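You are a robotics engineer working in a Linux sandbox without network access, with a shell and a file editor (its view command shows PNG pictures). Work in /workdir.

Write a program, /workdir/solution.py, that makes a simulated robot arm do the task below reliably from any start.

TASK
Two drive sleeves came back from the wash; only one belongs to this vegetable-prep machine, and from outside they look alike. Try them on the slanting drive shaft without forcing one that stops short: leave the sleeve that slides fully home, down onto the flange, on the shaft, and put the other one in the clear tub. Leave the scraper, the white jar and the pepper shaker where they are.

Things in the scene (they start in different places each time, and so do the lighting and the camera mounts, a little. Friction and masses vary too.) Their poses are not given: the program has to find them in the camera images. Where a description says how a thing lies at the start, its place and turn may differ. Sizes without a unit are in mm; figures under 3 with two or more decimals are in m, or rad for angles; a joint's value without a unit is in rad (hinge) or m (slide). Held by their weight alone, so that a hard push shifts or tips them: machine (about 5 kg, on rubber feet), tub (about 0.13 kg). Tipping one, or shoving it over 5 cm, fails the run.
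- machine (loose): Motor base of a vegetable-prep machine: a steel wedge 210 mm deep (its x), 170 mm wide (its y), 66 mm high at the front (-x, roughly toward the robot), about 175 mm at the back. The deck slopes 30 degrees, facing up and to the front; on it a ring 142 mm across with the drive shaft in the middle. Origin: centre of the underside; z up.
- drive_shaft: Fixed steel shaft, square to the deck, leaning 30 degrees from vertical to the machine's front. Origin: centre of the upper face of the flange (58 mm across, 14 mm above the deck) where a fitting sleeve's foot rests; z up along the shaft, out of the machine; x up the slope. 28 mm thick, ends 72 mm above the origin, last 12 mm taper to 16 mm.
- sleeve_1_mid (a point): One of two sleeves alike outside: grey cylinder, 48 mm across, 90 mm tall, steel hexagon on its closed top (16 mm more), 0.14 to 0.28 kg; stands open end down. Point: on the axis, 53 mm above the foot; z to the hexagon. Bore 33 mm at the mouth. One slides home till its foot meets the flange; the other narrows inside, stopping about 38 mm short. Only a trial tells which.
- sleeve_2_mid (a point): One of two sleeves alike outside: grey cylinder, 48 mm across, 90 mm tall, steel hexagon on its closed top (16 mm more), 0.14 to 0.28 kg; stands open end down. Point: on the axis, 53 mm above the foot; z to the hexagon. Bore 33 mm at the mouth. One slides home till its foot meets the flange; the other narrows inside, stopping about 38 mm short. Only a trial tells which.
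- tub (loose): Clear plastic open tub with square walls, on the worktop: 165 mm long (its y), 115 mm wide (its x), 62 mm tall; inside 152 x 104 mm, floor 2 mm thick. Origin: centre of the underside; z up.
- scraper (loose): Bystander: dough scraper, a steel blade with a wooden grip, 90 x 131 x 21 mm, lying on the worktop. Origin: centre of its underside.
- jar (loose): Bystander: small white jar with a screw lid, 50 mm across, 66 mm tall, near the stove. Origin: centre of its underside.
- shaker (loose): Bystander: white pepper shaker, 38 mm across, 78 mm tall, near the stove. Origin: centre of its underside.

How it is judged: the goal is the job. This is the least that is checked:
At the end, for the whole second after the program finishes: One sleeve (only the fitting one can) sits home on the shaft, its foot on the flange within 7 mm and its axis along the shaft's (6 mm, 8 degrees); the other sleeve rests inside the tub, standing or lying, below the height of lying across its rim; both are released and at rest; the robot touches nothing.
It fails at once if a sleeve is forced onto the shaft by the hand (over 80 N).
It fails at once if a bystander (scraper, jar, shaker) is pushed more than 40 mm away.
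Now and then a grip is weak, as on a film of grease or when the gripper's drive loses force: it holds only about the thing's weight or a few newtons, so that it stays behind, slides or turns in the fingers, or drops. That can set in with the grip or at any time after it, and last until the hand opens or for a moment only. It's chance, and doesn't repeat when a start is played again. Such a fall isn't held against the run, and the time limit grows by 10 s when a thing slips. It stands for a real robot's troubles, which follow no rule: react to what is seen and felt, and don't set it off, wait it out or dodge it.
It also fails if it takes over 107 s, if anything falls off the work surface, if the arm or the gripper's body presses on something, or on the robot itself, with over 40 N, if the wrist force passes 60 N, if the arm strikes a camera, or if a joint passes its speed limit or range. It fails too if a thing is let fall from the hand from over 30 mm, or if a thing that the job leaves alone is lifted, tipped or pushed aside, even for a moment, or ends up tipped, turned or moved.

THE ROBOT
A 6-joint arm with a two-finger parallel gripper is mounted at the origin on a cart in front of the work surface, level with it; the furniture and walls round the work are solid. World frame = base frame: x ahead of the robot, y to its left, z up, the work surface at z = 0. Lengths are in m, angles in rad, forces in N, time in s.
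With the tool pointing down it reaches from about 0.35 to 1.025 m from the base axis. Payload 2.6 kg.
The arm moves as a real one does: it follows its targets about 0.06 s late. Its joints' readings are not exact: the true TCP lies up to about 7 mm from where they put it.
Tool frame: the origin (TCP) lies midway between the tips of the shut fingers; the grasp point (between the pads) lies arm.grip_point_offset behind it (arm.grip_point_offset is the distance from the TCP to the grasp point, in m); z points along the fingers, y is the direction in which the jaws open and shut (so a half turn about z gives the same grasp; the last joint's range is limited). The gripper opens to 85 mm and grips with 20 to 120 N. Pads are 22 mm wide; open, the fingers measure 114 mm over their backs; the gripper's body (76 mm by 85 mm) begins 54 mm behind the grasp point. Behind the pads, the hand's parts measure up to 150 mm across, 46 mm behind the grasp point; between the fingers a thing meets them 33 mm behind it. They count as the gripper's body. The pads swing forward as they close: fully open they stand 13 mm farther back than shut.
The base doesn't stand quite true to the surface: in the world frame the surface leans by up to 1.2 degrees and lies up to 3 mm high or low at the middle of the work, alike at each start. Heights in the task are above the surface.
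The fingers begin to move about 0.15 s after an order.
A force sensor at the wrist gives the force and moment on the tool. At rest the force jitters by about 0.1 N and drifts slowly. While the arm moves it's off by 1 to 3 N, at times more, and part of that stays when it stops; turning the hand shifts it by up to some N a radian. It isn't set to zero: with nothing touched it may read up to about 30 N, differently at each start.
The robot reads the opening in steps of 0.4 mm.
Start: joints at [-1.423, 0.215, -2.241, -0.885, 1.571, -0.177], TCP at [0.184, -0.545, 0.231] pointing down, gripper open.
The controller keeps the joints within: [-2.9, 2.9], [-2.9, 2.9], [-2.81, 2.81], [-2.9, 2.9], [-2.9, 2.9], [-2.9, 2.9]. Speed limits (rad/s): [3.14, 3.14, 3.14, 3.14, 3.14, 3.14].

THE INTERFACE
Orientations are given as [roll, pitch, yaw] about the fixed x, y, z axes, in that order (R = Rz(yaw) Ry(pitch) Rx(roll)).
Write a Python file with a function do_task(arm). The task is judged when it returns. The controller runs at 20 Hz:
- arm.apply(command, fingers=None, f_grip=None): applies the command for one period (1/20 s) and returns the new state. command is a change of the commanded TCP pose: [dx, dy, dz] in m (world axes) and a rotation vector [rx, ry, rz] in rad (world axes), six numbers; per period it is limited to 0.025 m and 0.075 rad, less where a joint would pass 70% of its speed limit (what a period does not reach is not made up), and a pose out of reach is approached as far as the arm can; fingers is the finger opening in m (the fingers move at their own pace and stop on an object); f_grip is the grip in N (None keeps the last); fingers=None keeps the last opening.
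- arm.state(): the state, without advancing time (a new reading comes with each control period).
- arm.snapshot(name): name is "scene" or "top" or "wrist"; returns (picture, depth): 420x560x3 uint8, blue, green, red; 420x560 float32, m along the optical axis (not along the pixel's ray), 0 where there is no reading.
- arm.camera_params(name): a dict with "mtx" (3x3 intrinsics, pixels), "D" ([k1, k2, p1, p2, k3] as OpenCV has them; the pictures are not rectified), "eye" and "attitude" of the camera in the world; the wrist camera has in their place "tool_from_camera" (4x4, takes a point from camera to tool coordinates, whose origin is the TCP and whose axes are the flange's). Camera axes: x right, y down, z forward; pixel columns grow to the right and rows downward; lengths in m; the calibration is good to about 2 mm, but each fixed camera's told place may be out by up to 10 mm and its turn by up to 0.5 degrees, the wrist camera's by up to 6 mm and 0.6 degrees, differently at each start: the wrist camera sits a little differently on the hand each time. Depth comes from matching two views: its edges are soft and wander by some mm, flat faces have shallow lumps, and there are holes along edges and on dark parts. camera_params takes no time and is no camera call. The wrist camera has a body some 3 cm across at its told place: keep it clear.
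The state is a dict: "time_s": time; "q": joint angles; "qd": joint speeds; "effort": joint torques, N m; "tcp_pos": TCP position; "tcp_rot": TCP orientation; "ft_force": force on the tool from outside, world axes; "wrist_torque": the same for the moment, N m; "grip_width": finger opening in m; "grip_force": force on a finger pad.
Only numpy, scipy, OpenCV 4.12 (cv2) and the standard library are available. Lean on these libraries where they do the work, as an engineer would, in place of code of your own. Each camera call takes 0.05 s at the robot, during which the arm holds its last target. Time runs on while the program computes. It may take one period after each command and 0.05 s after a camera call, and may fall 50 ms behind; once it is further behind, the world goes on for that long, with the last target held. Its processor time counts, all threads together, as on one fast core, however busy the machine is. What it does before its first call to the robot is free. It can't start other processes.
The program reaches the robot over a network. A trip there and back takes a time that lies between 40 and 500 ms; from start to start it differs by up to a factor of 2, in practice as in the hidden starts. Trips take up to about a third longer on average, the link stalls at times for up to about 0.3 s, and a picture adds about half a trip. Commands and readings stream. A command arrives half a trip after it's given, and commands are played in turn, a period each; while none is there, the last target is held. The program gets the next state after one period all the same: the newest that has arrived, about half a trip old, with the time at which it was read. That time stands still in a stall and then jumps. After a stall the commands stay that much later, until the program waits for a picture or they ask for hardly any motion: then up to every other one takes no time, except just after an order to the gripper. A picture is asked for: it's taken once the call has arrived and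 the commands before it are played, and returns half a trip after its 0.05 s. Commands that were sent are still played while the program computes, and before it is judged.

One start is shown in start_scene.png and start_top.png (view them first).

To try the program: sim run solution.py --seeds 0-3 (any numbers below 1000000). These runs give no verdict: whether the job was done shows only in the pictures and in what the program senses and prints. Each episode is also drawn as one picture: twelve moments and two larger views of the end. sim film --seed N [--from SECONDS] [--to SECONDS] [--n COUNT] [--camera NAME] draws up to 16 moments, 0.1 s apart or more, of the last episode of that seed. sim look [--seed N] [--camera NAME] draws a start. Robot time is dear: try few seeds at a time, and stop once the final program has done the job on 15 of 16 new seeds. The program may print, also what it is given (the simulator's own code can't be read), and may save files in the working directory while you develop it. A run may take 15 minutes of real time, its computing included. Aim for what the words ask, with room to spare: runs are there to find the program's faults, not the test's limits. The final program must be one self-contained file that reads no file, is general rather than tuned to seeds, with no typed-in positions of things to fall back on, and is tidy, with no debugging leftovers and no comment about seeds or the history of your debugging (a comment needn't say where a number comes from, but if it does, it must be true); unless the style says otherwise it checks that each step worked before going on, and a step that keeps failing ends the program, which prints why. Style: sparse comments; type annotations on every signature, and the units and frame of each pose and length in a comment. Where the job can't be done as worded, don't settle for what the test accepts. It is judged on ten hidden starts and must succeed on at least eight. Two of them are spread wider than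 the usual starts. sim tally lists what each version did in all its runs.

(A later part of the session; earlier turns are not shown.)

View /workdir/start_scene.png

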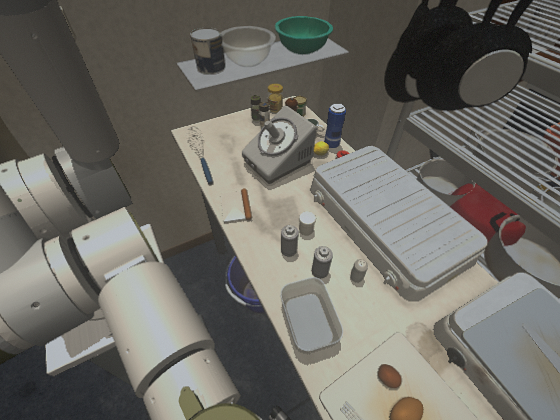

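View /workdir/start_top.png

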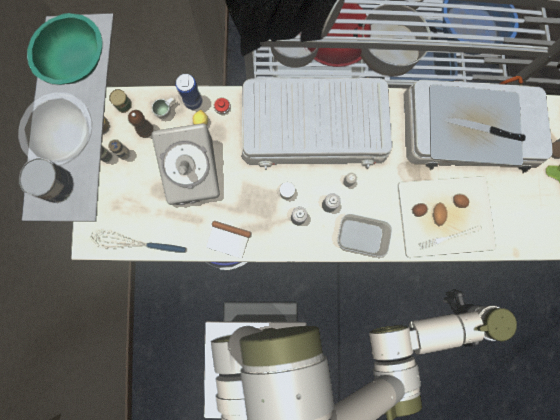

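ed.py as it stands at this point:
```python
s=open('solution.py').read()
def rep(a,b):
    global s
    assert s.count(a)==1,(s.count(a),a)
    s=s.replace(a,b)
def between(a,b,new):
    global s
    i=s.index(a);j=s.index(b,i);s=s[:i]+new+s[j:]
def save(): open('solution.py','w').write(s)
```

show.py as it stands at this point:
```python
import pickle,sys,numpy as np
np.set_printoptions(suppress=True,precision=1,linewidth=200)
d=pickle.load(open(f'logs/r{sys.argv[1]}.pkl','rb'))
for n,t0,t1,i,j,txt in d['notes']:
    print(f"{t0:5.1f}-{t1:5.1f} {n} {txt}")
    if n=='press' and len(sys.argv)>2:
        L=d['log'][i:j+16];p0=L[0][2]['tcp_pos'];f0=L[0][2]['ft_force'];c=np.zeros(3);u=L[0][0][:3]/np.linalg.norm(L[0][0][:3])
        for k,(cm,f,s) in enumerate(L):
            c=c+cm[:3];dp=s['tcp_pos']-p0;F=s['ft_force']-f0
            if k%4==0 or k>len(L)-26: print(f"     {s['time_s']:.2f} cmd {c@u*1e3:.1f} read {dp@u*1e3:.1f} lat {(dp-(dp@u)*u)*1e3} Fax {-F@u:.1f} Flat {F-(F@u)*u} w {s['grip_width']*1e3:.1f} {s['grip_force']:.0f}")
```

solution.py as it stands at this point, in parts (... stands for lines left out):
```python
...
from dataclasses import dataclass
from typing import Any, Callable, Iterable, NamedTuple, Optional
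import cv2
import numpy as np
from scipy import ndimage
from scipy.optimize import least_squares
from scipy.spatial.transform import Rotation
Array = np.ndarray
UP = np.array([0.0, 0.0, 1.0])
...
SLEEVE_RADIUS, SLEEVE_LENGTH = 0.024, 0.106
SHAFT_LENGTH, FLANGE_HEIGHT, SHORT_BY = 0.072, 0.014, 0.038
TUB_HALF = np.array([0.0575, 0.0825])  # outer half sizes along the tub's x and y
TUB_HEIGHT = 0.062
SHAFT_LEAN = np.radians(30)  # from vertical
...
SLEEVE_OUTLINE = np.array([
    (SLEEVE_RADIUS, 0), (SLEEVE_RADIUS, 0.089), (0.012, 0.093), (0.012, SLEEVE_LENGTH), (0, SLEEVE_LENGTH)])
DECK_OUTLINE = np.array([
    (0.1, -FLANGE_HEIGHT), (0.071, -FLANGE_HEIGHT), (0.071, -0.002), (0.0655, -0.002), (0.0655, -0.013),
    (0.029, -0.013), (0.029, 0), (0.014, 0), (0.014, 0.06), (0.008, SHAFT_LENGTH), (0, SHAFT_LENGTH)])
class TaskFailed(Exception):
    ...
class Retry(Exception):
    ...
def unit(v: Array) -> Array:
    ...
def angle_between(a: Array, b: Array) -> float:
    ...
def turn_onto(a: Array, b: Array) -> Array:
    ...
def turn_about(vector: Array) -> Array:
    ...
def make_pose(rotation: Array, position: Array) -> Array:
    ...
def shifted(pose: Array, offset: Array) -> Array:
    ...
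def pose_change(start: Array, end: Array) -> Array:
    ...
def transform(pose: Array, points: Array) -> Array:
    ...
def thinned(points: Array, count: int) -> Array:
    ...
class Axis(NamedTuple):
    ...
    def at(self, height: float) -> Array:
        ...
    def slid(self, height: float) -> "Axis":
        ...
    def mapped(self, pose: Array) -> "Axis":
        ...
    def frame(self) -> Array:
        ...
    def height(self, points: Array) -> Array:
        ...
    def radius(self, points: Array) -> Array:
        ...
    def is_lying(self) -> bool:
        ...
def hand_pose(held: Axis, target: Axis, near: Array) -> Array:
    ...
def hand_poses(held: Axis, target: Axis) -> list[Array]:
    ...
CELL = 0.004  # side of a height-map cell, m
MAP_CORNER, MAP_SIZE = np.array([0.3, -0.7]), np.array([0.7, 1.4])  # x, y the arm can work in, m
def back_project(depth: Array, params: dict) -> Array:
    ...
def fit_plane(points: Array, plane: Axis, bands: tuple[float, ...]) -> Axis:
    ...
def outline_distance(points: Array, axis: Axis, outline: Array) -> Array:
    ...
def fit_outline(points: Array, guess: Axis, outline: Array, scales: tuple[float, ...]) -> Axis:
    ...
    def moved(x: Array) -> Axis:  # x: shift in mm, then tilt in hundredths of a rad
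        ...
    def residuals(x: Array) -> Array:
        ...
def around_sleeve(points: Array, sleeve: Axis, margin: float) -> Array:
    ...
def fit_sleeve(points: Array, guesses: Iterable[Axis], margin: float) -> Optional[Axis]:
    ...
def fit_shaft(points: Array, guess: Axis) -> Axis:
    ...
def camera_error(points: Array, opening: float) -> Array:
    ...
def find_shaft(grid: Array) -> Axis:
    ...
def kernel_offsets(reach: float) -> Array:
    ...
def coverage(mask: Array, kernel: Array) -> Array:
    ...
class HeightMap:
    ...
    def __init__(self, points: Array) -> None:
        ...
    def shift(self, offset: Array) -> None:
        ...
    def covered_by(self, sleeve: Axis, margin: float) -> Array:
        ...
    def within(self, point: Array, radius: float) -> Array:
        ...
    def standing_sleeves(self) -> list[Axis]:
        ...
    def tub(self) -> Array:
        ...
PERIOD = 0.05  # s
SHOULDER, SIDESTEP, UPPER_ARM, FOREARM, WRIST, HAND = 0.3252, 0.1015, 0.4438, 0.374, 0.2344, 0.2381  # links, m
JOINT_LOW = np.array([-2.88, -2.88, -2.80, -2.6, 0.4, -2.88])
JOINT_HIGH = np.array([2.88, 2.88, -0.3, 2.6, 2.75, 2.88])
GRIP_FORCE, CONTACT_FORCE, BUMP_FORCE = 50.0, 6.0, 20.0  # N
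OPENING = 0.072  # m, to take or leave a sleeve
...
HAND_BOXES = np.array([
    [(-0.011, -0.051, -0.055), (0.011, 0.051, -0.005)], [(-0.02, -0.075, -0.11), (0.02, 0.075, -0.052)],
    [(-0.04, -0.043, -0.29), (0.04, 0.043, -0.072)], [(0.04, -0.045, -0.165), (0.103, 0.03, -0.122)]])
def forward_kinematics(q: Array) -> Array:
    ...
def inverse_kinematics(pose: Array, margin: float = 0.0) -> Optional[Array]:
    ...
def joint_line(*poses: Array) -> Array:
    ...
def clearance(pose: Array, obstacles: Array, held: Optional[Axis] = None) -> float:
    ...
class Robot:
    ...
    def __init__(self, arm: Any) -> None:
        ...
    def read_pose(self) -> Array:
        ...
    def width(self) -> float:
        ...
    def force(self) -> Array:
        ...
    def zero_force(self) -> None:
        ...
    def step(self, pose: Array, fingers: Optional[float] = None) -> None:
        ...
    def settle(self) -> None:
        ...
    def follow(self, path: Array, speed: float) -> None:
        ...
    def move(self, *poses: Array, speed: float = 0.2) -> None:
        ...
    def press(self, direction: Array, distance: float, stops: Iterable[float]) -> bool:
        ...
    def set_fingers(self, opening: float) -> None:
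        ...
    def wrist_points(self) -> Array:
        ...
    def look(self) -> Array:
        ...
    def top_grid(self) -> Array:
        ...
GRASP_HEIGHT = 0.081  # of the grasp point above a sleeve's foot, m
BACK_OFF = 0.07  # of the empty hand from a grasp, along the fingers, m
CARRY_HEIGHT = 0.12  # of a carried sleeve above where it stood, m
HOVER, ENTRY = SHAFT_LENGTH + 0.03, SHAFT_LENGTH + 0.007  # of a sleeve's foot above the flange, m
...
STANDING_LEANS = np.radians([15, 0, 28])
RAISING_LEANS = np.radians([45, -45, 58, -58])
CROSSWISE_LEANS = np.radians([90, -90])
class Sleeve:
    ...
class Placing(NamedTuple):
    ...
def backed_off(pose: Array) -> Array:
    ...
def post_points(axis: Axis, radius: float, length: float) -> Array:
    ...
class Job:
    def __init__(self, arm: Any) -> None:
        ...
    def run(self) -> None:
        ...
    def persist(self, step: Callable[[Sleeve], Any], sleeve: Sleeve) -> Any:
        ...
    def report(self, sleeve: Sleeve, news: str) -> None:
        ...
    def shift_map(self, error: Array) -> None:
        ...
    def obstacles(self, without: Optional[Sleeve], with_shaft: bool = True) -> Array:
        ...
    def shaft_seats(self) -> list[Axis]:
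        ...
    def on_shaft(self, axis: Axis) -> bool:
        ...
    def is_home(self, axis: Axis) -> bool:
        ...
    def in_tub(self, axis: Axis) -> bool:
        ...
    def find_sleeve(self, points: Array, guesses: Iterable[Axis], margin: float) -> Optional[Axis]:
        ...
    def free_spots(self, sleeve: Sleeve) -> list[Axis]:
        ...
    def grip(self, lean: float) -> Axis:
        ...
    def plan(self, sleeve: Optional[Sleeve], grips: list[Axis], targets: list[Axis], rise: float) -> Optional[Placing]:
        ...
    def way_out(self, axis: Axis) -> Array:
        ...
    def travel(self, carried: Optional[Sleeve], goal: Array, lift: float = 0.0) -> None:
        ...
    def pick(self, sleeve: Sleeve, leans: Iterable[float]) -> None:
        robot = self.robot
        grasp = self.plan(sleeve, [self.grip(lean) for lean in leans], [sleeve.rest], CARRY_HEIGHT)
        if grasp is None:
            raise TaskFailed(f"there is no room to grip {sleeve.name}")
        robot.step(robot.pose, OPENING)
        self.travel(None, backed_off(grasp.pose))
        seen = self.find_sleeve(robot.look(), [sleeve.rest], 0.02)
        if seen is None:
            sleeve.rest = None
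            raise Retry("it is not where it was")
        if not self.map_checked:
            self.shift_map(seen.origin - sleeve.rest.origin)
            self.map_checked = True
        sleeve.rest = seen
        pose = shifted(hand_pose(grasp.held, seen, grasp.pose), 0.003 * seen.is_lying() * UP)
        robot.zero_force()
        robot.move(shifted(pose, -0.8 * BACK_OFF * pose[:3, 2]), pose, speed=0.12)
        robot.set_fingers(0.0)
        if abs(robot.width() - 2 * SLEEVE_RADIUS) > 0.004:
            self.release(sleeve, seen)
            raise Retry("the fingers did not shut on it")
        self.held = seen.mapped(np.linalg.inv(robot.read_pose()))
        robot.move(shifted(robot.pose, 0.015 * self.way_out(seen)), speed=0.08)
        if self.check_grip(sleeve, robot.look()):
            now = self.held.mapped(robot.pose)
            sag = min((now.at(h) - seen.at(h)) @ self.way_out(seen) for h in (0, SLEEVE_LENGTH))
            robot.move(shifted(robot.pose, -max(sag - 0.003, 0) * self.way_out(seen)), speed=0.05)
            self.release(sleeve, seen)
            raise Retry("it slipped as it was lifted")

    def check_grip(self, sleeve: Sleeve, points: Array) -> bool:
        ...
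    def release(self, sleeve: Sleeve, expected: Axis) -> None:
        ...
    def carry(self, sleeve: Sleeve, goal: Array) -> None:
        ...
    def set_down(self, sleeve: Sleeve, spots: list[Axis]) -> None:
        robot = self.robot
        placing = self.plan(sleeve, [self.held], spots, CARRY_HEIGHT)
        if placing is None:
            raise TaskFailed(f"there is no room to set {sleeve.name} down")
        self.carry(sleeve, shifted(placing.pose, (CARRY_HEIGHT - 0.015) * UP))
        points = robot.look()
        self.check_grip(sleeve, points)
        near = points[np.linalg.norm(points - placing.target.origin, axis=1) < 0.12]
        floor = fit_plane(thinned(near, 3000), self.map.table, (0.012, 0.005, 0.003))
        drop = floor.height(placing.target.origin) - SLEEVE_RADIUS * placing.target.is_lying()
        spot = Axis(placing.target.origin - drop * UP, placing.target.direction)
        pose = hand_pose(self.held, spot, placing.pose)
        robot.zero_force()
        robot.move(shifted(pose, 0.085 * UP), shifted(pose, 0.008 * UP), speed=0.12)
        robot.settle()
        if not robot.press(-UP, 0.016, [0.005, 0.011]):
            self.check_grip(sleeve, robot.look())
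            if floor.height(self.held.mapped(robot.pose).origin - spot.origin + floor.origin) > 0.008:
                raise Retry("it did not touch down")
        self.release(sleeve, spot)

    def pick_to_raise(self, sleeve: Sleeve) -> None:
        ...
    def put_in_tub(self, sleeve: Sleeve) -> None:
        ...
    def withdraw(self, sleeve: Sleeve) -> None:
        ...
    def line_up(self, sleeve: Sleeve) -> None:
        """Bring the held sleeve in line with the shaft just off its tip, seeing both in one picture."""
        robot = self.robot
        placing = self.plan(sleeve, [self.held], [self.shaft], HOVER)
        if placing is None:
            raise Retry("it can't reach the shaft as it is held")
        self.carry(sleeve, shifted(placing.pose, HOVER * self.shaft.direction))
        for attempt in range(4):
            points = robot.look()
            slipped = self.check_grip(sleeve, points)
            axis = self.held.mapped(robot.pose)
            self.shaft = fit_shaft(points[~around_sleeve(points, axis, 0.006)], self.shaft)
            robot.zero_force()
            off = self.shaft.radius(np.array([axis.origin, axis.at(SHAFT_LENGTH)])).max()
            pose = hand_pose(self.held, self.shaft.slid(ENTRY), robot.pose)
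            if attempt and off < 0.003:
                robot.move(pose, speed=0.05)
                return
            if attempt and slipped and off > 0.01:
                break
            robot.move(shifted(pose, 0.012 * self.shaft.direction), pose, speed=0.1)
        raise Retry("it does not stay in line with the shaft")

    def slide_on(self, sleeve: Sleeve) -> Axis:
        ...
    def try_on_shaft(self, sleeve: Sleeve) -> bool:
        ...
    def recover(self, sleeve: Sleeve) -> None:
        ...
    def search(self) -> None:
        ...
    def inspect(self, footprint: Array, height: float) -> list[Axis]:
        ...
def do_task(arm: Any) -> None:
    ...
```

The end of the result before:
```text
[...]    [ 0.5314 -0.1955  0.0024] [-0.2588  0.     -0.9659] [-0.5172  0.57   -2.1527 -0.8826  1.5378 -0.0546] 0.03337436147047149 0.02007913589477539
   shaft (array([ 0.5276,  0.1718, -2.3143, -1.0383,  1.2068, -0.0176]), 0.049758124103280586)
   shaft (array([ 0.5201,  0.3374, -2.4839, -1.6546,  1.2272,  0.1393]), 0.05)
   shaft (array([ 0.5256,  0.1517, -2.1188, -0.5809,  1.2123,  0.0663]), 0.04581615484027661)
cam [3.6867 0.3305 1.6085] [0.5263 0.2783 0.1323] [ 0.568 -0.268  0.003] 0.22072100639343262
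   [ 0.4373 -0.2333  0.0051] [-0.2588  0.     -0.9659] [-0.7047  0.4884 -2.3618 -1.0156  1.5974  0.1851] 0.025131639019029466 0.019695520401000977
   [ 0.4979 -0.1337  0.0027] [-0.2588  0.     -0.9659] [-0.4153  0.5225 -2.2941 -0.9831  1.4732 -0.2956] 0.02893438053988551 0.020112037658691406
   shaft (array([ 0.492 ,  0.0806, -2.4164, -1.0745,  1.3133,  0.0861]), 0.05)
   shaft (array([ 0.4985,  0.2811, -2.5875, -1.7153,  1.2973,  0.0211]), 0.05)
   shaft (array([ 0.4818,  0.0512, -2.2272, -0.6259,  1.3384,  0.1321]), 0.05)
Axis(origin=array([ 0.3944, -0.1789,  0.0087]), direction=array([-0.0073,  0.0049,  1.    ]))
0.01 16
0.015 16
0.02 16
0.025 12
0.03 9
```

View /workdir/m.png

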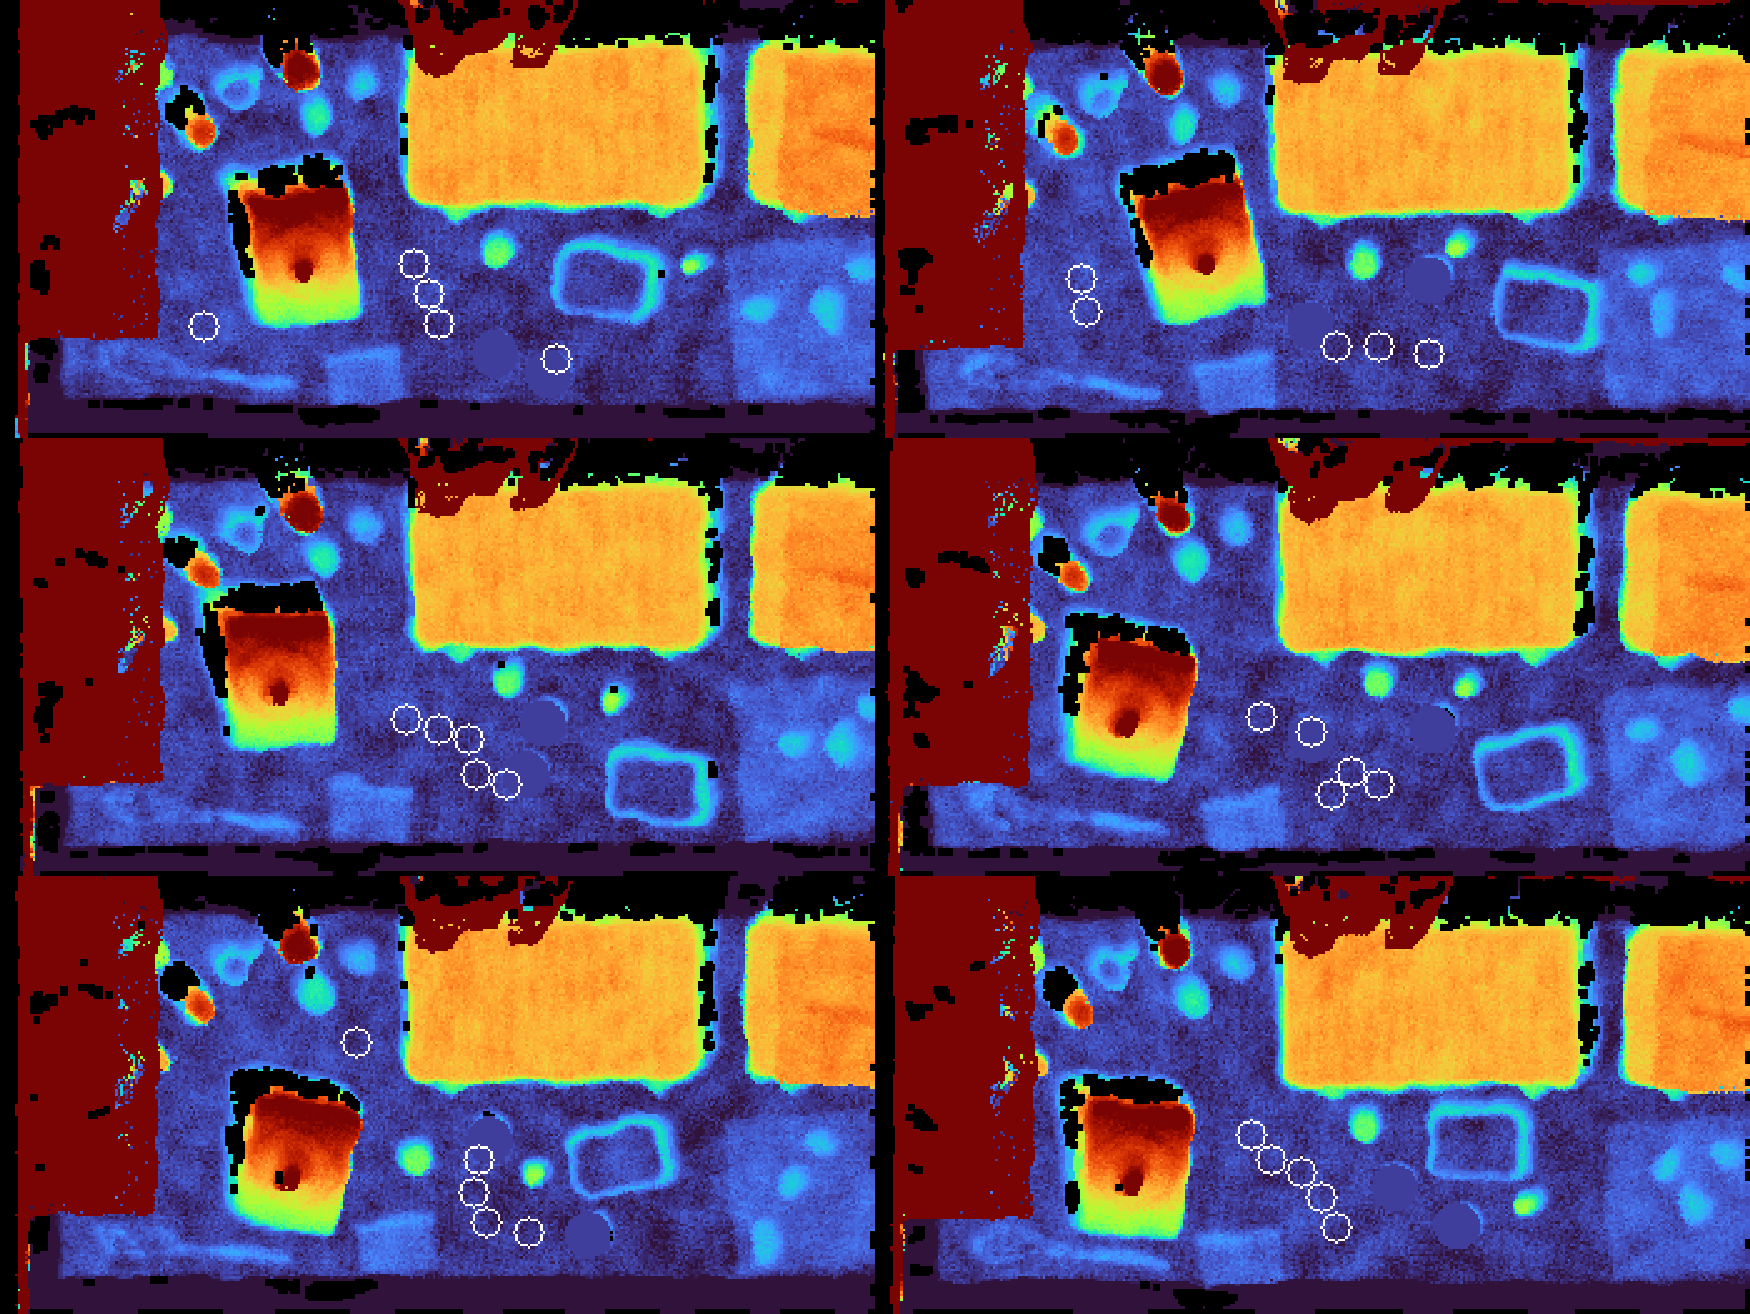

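```bash
cd /workdir; cat > e2.py <<'E'
from ed import *
rep('''        seen = self.find_sleeve(robot.look(), [sleeve.rest], 0.02)
''','''        points = robot.look()
        beside = [sleeve.rest.mapped(make_pose(np.eye(3), 0.02 * way)) for way in np.r_[np.eye(3)[:2], -np.eye(3)[:2]]]
        seen = self.find_sleeve(points, [sleeve.rest], 0.02) or self.find_sleeve(points, beside, 0.02)
''')
save()
E
python3 e2.py; sed -i 's|u=L\[0\]\[0\]\[:3\]/np.linalg.norm(L\[0\]\[0\]\[:3\])|u=sum(l[0][:3] for l in L[:5]);u=u/np.linalg.norm(u)|' show.py; python3 mk.py; time sim run dev.py --seeds 1-6
```

```text
seed 1: ran (44.24 s, 0.43 s of it while the program computed)
  peaks (forces smoothed over 0.04 s; joint_speed as a share of its limit): {'wrist_N': 13.67, 'joint_speed': 0.43}
  printed:
    27.4 s: sleeve 2 is home on the shaft
    42.6 s: sleeve 1 is in the tub
    Done.
    log 1
seed 2: ran (43.82 s, 0.38 s of it while the program computed)
  peaks (forces smoothed over 0.04 s; joint_speed as a share of its limit): {'wrist_N': 14.49, 'joint_speed': 0.4}
  printed:
    27.1 s: sleeve 2 is home on the shaft
    42.3 s: sleeve 1 is in the tub
    Done.
    log 2
seed 3: ran (56.77 s, 0.47 s of it while the program computed)
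  peaks (forces smoothed over 0.04 s; joint_speed as a share of its limit): {'wrist_N': 15.44, 'joint_speed': 0.26}
  printed:
    18.9 s: sleeve 1 stops 37 mm short
    30.7 s: sleeve 1 is in the tub
    55.2 s: sleeve 2 is home on the shaft
    Done.
    log 4
seed 4: ran (43.27 s, 0.38 s of it while the program computed)
  peaks (forces smoothed over 0.04 s; joint_speed as a share of its limit): {'wrist_N': 14.96, 'joint_speed': 0.35}
  printed:
    26.7 s: sleeve 2 is home on the shaft
    41.7 s: sleeve 1 is in the tub
    Done.
    log 3
seed 5: ran (58.28 s, 0.69 s of it while the program computed)
  peaks (forces smoothed over 0.04 s; joint_speed as a share of its limit): {'wrist_N': 18.07, 'joint_speed': 0.27}
  printed:
    19.7 s: sleeve 2 stops 38 mm short
    31.8 s: sleeve 2 is in the tub
    56.8 s: sleeve 1 is home on the shaft
    Done.
    log 5
seed 6: ran (60.87 s, 0.53 s of it while the program computed)
  peaks (forces smoothed over 0.04 s; joint_speed as a share of its limit): {'wrist_N': 18.06, 'joint_speed': 0.37}
  printed:
    20.7 s: sleeve 1 stops 38 mm short
    32.6 s: sleeve 1 is in the tub
    59.2 s: sleeve 2 is home on the shaft
    Done.
    log 6
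seed 1 drawn, picture: /workdir/pics/film_14_1.png
seed 2 drawn, picture: /workdir/pics/film_14_2.png
seed 3 drawn, picture: /workdir/pics/film_14_3.png
seed 4 drawn, picture: /workdir/pics/film_14_4.png
seed 5 drawn, picture: /workdir/pics/film_14_5.png
seed 6 drawn, picture: /workdir/pics/film_14_6.png
6 run

real	1m48.963s
user	0m0.017s
sys	0m0.009s
```

```bash
cd /workdir; cat > ends.py <<'E'
import sys,cv2,numpy as np
im=[cv2.imread(f) for f in sys.argv[1:]]
t=[np.hstack([i[675:,:600][::2,::2],i[770:995,720:1120]]) for i in im]
while len(t)%2: t.append(t[0]*0)
cv2.imwrite('m.png',np.vstack([np.hstack(t[k:k+2]) for k in range(0,len(t),2)]))
E
python3 ends.py pics/film_14_*.png; for k in 1 2 3 4 5 6; do echo "-- $k"; python3 show.py $k | grep -E "check_grip|release|press" | cut -c1-170; done
```

View /workdir/m.png

```text
-- 1
  7.3-  7.3 check_grip False grasp [ -0.5  -0.2 -18.4] dir [-0.254 -0.    -0.967] vs shaft [ -88.7 -365.3  -38.6] [ -53.8 -357.2] shaft [606.1 158.5 134.7]
 10.5- 10.5 check_grip False grasp [ -0.6  -0.2 -18.4] dir [-0.254 -0.003 -0.967] vs shaft [  0.   -0.3 102.2] [ 0.  -0.1] shaft [606.1 158.5 134.7]
 12.1- 12.1 check_grip False grasp [ -0.5  -0.2 -18.4] dir [-0.254 -0.003 -0.967] vs shaft [-1.1 -0.2 78.2] [-0.9 -0.1] shaft [602.7 161.1 133.5]
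 12.6- 23.7 press False
 24.7- 24.7 check_grip False grasp [ -0.5  -0.1 -18.4] dir [-0.249  0.    -0.969] vs shaft [1.  0.3 0.4] [1.1 0.1] shaft [603.2 161.  134. ]
 24.7- 27.4 release Axis(origin=array([0.6009, 0.1604, 0.133 ]), direction=array([-0.486 , -0.1084,  0.8672])) gap 0.00032233398939395 tub [0.0184 0.5524 0.1269]
 33.1- 33.1 check_grip False grasp [ -1.1  -0.3 -18.4] dir [-0.262  0.004 -0.965] vs shaft [-152.9 -181.7  -24.7] [-118. -173.] shaft [603.2 161.  134. ]
 36.2- 36.2 check_grip False grasp [ -1.   -0.3 -18.3] dir [-0.26   0.006 -0.966] vs shaft [ -76.2 -541.5   87.4] [ -40.3 -533.1] shaft [603.2 161.  134. ]
 37.9- 40.0 press True
 40.0- 42.6 release Axis(origin=array([ 0.513 , -0.3866,  0.0083]), direction=array([-0.0019,  0.0115,  0.9999])) gap -0.0024367348209547337 tub [ 0.0026 -0.0013  0.0023]
-- 2
  7.1-  7.1 check_grip False grasp [ -0.2   0.  -18.7] dir [-0.257 -0.003 -0.966] vs shaft [-164.  -459.2  -92.8] [-130.2 -464.5] shaft [528.1 216.7 135.8]
 10.7- 10.7 check_grip False grasp [ -0.3  -0.  -18.7] dir [-0.255 -0.007 -0.967] vs shaft [ -0.3  -0.3 101.9] [-0.2  0.1] shaft [528.1 216.7 135.8]
 12.4- 12.4 check_grip False grasp [ -0.2   0.1 -18.7] dir [-0.254 -0.002 -0.967] vs shaft [-0.6  1.  78.8] [-0.4  0.7] shaft [528.3 225.3 133.5]
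 12.9- 23.4 press False
 24.4- 24.4 check_grip False grasp [ -0.2   0.  -18.7] dir [-0.256 -0.    -0.967] vs shaft [ 0.6 -0.5 -0.3] [ 0.5 -0.6] shaft [528.5 225.  133.8]
 24.4- 27.1 release Axis(origin=array([0.5272, 0.2249, 0.133 ]), direction=array([-0.4905,  0.1079,  0.8647])) gap -1.716732065310844e-05 tub [0.1237 0.511  0.1289]
 33.4- 33.4 check_grip False grasp [ -0.4  -0.  -19.3] dir [-0.256  0.003 -0.967] vs shaft [ -28.6 -300.3 -156.3] [   6.6 -306.9] shaft [528.5 225.  133.8]
 36.0- 36.0 check_grip False grasp [ -0.4   0.1 -19.2] dir [-0.256  0.005 -0.967] vs shaft [ -16.6 -519.3  -84.1] [  18.9 -526.6] shaft [528.5 225.  133.8]
 37.8- 39.5 press True
 39.5- 42.3 release Axis(origin=array([ 0.5423, -0.3028,  0.0071]), direction=array([0.0052, 0.0192, 0.9998])) gap -0.1741183329797613 tub [ 0.0017 -0.0027  0.0029]
-- 3
  7.1-  7.1 check_grip False grasp [ -0.3  -0.2 -18.1] dir [-0.253 -0.001 -0.967] vs shaft [-103.1 -457.  -145.6] [ -68.1 -466.1] shaft [579.4 274.7 133.9]
 10.8- 10.8 check_grip False grasp [ -0.3  -0.3 -18.1] dir [-0.252 -0.001 -0.968] vs shaft [  0.1   0.3 102. ] [0.2 0.3] shaft [579.4 274.7 133.9]
 12.5- 12.5 check_grip False grasp [ -0.4  -0.2 -18.1] dir [-0.256 -0.002 -0.967] vs shaft [-0.1 -0.1 78.5] [-0.4 -0.1] shaft [567.4 285.7 132.5]
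 13.0- 23.2 press False
 24.1- 24.1 check_grip False grasp [ -0.3  -0.1 -18.1] dir [-0.255  0.002 -0.967] vs shaft [ 0.1  0.2 -0.1] [ 0.3 -0. ] shaft [567.7 285.8 132.8]
 24.1- 26.7 release Axis(origin=array([0.5666, 0.2869, 0.132 ]), direction=array([-0.4815,  0.0963,  0.8711])) gap -0.00011046740505920013 tub [0.2432 0.5955 0.125 ]
 32.6- 32.6 check_grip False grasp [ -0.3  -0.1 -18.7] dir [-0.256 -0.002 -0.967] vs shaft [-101.2 -276.3 -110.7] [ -66.4 -283.9] shaft [567.7 285.8 132.8]
 35.5- 35.5 check_grip False grasp [ -0.3  -0.2 -18.7] dir [-0.255 -0.006 -0.967] vs shaft [ -99.  -633.2  -46.3] [ -63.2 -639.9] shaft [567.7 285.8 132.8]
 37.3- 39.1 press True
 39.1- 41.7 release Axis(origin=array([ 0.4886, -0.3526,  0.0084]), direction=array([-0.0053,  0.0045,  1.    ])) gap -0.13816305691614317 tub [ 0.0023 -0.002   0.0014]
-- 4
  7.0-  7.0 check_grip False grasp [ -0.1  -0.1 -18.9] dir [-0.263  0.005 -0.965] vs shaft [-180.3 -389.7  -22.9] [-145.5 -389.1] shaft [606.3 251.1 126.2]
 10.1- 10.1 check_grip False grasp [  0.   -0.3 -19. ] dir [-0.261  0.007 -0.965] vs shaft [ -0.4   0.1 101.8] [-0.2  0.1] shaft [606.3 251.1 126.2]
 11.6- 11.6 check_grip False grasp [ -0.   -0.3 -18.9] dir [-0.261  0.003 -0.965] vs shaft [-0.5 -0.4 78.5] [-0.5 -0.1] shaft [609.  258.9 132.3]
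 12.1- 18.0 press True
 18.9- 18.9 check_grip False grasp [ -0.   -0.2 -19. ] dir [-0.241  0.005 -0.971] vs shaft [-0.5 -0.4 37.4] [ 0.7 -0.1] shaft [609.3 258.4 132.6]
 20.9- 20.9 check_grip False grasp [ -0.1  -0.3 -19. ] dir [-0.256  0.004 -0.967] vs shaft [  0.2  -0.  103.6] [ 0.5 -0. ] shaft [609.3 258.4 132.6]
 24.5- 24.5 check_grip False grasp [ -0.   -0.2 -19. ] dir [-0.258  0.009 -0.966] vs shaft [-151.7 -605.    78. ] [-115.6 -602.2] shaft [609.3 258.4 132.6]
 26.3- 28.1 press True
 28.1- 30.7 release Axis(origin=array([ 0.4446, -0.3487,  0.0081]), direction=array([0.0016, 0.0099, 0.9999])) gap -0.013631027155260348 tub [ 0.0023 -0.0011  0.0005]
 36.1- 36.1 check_grip False grasp [ -0.4  -0.2 -18.4] dir [-0.256  0.001 -0.967] vs shaft [-108.1 -423.9  -59.5] [ -72.5 -421.5] shaft [609.3 258.4 132.6]
 39.4- 39.4 check_grip True grasp [  1.2  -0.2 -11.7] dir [-0.211 -0.007 -0.977] vs shaft [-3.5 -1.8 95.1] [-0.4 -0.3] shaft [609.3 258.4 132.6]
 40.9- 40.9 check_grip False grasp [  1.3  -0.2 -11.7] dir [-0.209 -0.006 -0.978] vs shaft [-1.1 -0.3 78.3] [-0.8 -0.2] shaft [608.8 259.2 132.2]
 41.4- 51.7 press False
 52.6- 52.6 check_grip False grasp [  1.3  -0.2 -11.7] dir [-0.209 -0.009 -0.978] vs shaft [0.8 0.1 0.1] [0.7 0.2] shaft [609.4 258.5 132.6]
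 52.6- 55.2 release Axis(origin=array([0.6077, 0.2586, 0.1316]), direction=array([-0.4945, -0.0241,  0.8689])) gap -1.5999233961082763e-05 tub [0.0847 0.6223 0.124 ]
-- 5
  7.1-  7.1 check_grip False grasp [ -0.5  -0.1 -18.3] dir [-0.26  -0.002 -0.966] vs shaft [-140.5 -504.7  -89. ] [-106.1 -508.4] shaft [530.7 276.5 131.6]
 10.8- 10.8 check_grip False grasp [ -0.5  -0.1 -18.4] dir [-0.258 -0.002 -0.966] vs shaft [ -0.4  -0.1 102. ] [-0.2 -0. ] shaft [530.7 276.5 131.6]
 12.5- 12.5 check_grip False grasp [ -0.5  -0.1 -18.3] dir [-0.257 -0.004 -0.966] vs shaft [-0.7  0.3 78.6] [-0.6  0.5] shaft [527.7 286.2 133.1]
 13.0- 18.8 press True
 19.7- 19.7 check_grip False grasp [ -0.6   0.  -18.4] dir [-0.241  0.002 -0.97 ] vs shaft [-0.2 -0.1 37.5] [ 0.8 -0.2] shaft [527.7 286.2 133.2]
 21.8- 21.8 check_grip False grasp [ -0.5  -0.1 -18.4] dir [-0.258 -0.    -0.966] vs shaft [  0.7  -0.1 103.3] [ 0.6 -0.4] shaft [527.7 286.2 133.2]
 25.5- 25.5 check_grip False grasp [ -0.6  -0.  -18.3] dir [-0.262 -0.004 -0.965] vs shaft [  22.3 -555.7  -77.9] [  58.8 -558.6] shaft [527.7 286.2 133.2]
 27.2- 29.2 press True
 29.2- 31.8 release Axis(origin=array([ 0.579 , -0.2734,  0.0063]), direction=array([-0.0001,  0.0092,  1.    ])) gap -0.16717014299051097 tub [ 0.0024 -0.0011  0.0034]
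 37.2- 37.2 check_grip False grasp [ -0.4  -0.1 -19.4] dir [-0.259 -0.003 -0.966] vs shaft [ -87.  -411.9 -109.7] [ -51.3 -415.4] shaft [527.7 286.2 133.2]
 40.5- 40.5 check_grip False grasp [ -0.3  -0.1 -19.4] dir [-0.26  -0.001 -0.966] vs shaft [  0.1   0.  102. ] [ 0.1 -0.1] shaft [527.7 286.2 133.2]
 42.2- 42.2 check_grip False grasp [ -0.4  -0.1 -19.3] dir [-0.261 -0.001 -0.965] vs shaft [-0.2 -0.3 78.4] [-0.3 -0.1] shaft [527.4 286.7 132.9]
 42.7- 53.1 press False
 54.0- 54.0 check_grip False grasp [ -0.5  -0.1 -19.4] dir [-0.261 -0.004 -0.965] vs shaft [0.4 0.2 0.2] [0.2 0.3] shaft [527.8 286.3 133.2]
 54.0- 56.8 release Axis(origin=array([0.5265, 0.2873, 0.1328]), direction=array([-0.4947,  0.0532,  0.8675])) gap 0.0003467644053249921 tub [-0.0501  0.5596  0.1299]
-- 6
  7.5-  7.5 check_grip False grasp [ -0.   -0.1 -18.8] dir [-0.261 -0.004 -0.965] vs shaft [-184.6 -341.7  -28.6] [-149.1 -342.4] shaft [620.3 244.4 129.9]
 10.5- 10.5 check_grip False grasp [  0.1  -0.1 -18.8] dir [-0.259 -0.002 -0.966] vs shaft [ -0.3   0.1 101.8] [-0.1 -0. ] shaft [620.3 244.4 129.9]
 12.2- 12.2 check_grip False grasp [ -0.   -0.1 -18.8] dir [-0.26  -0.007 -0.966] vs shaft [-0.6  0.1 78.6] [-0.7  0.4] shaft [621.1 245.7 131.5]
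 12.8- 19.5 press True
 20.7- 20.7 check_grip False grasp [ -0.1  -0.1 -18.9] dir [-0.241 -0.006 -0.97 ] vs shaft [-0.  -0.5 37.6] [ 1.1 -0.2] shaft [621.3 245.2 131.5]
 22.8- 22.8 check_grip False grasp [ -0.   -0.1 -18.8] dir [-0.255 -0.004 -0.967] vs shaft [  0.1  -0.2 103.3] [ 0.5 -0.3] shaft [621.3 245.2 131.5]
 26.1- 26.1 check_grip False grasp [ -0.   -0.2 -18.8] dir [-0.256 -0.008 -0.967] vs shaft [-150.1 -521.    43.2] [-113.8 -521.6] shaft [621.3 245.2 131.5]
 27.9- 29.8 press True
 29.8- 32.6 release Axis(origin=array([ 0.4675, -0.2763,  0.0065]), direction=array([-0.0035,  0.0041,  1.    ])) gap -0.048380039889014986 tub [ 0.0024 -0.0007  0.0008]
 38.7- 38.7 check_grip False grasp [ -0.2  -0.  -18.1] dir [-0.256  0.004 -0.967] vs shaft [ -77.2 -214.7  -97.5] [ -41.4 -216.9] shaft [621.3 245.2 131.5]
 41.7- 41.7 check_grip False grasp [ -0.3  -0.1 -18.1] dir [-0.255  0.002 -0.967] vs shaft [ -0.2  -0.  102. ] [-0.2  0.1] shaft [621.3 245.2 131.5]
 43.4- 43.4 check_grip False grasp [ -0.3  -0.  -18.1] dir [-0.255  0.005 -0.967] vs shaft [-0.   0.  78.6] [-0.  -0.1] shaft [621.1 245.7 131.5]
 43.9- 55.5 press False
 56.5- 56.5 check_grip False grasp [ -0.3  -0.1 -18.1] dir [-0.257  0.005 -0.966] vs shaft [ 0.2  0.3 -0.1] [0.  0.1] shaft [621.7 245.2 132. ]
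 56.5- 59.2 release Axis(origin=array([0.6194, 0.2449, 0.1308]), direction=array([-0.4904,  0.0284,  0.871 ])) gap 7.937855967894942e-05 tub [0.0849 0.5358 0.1251]
```

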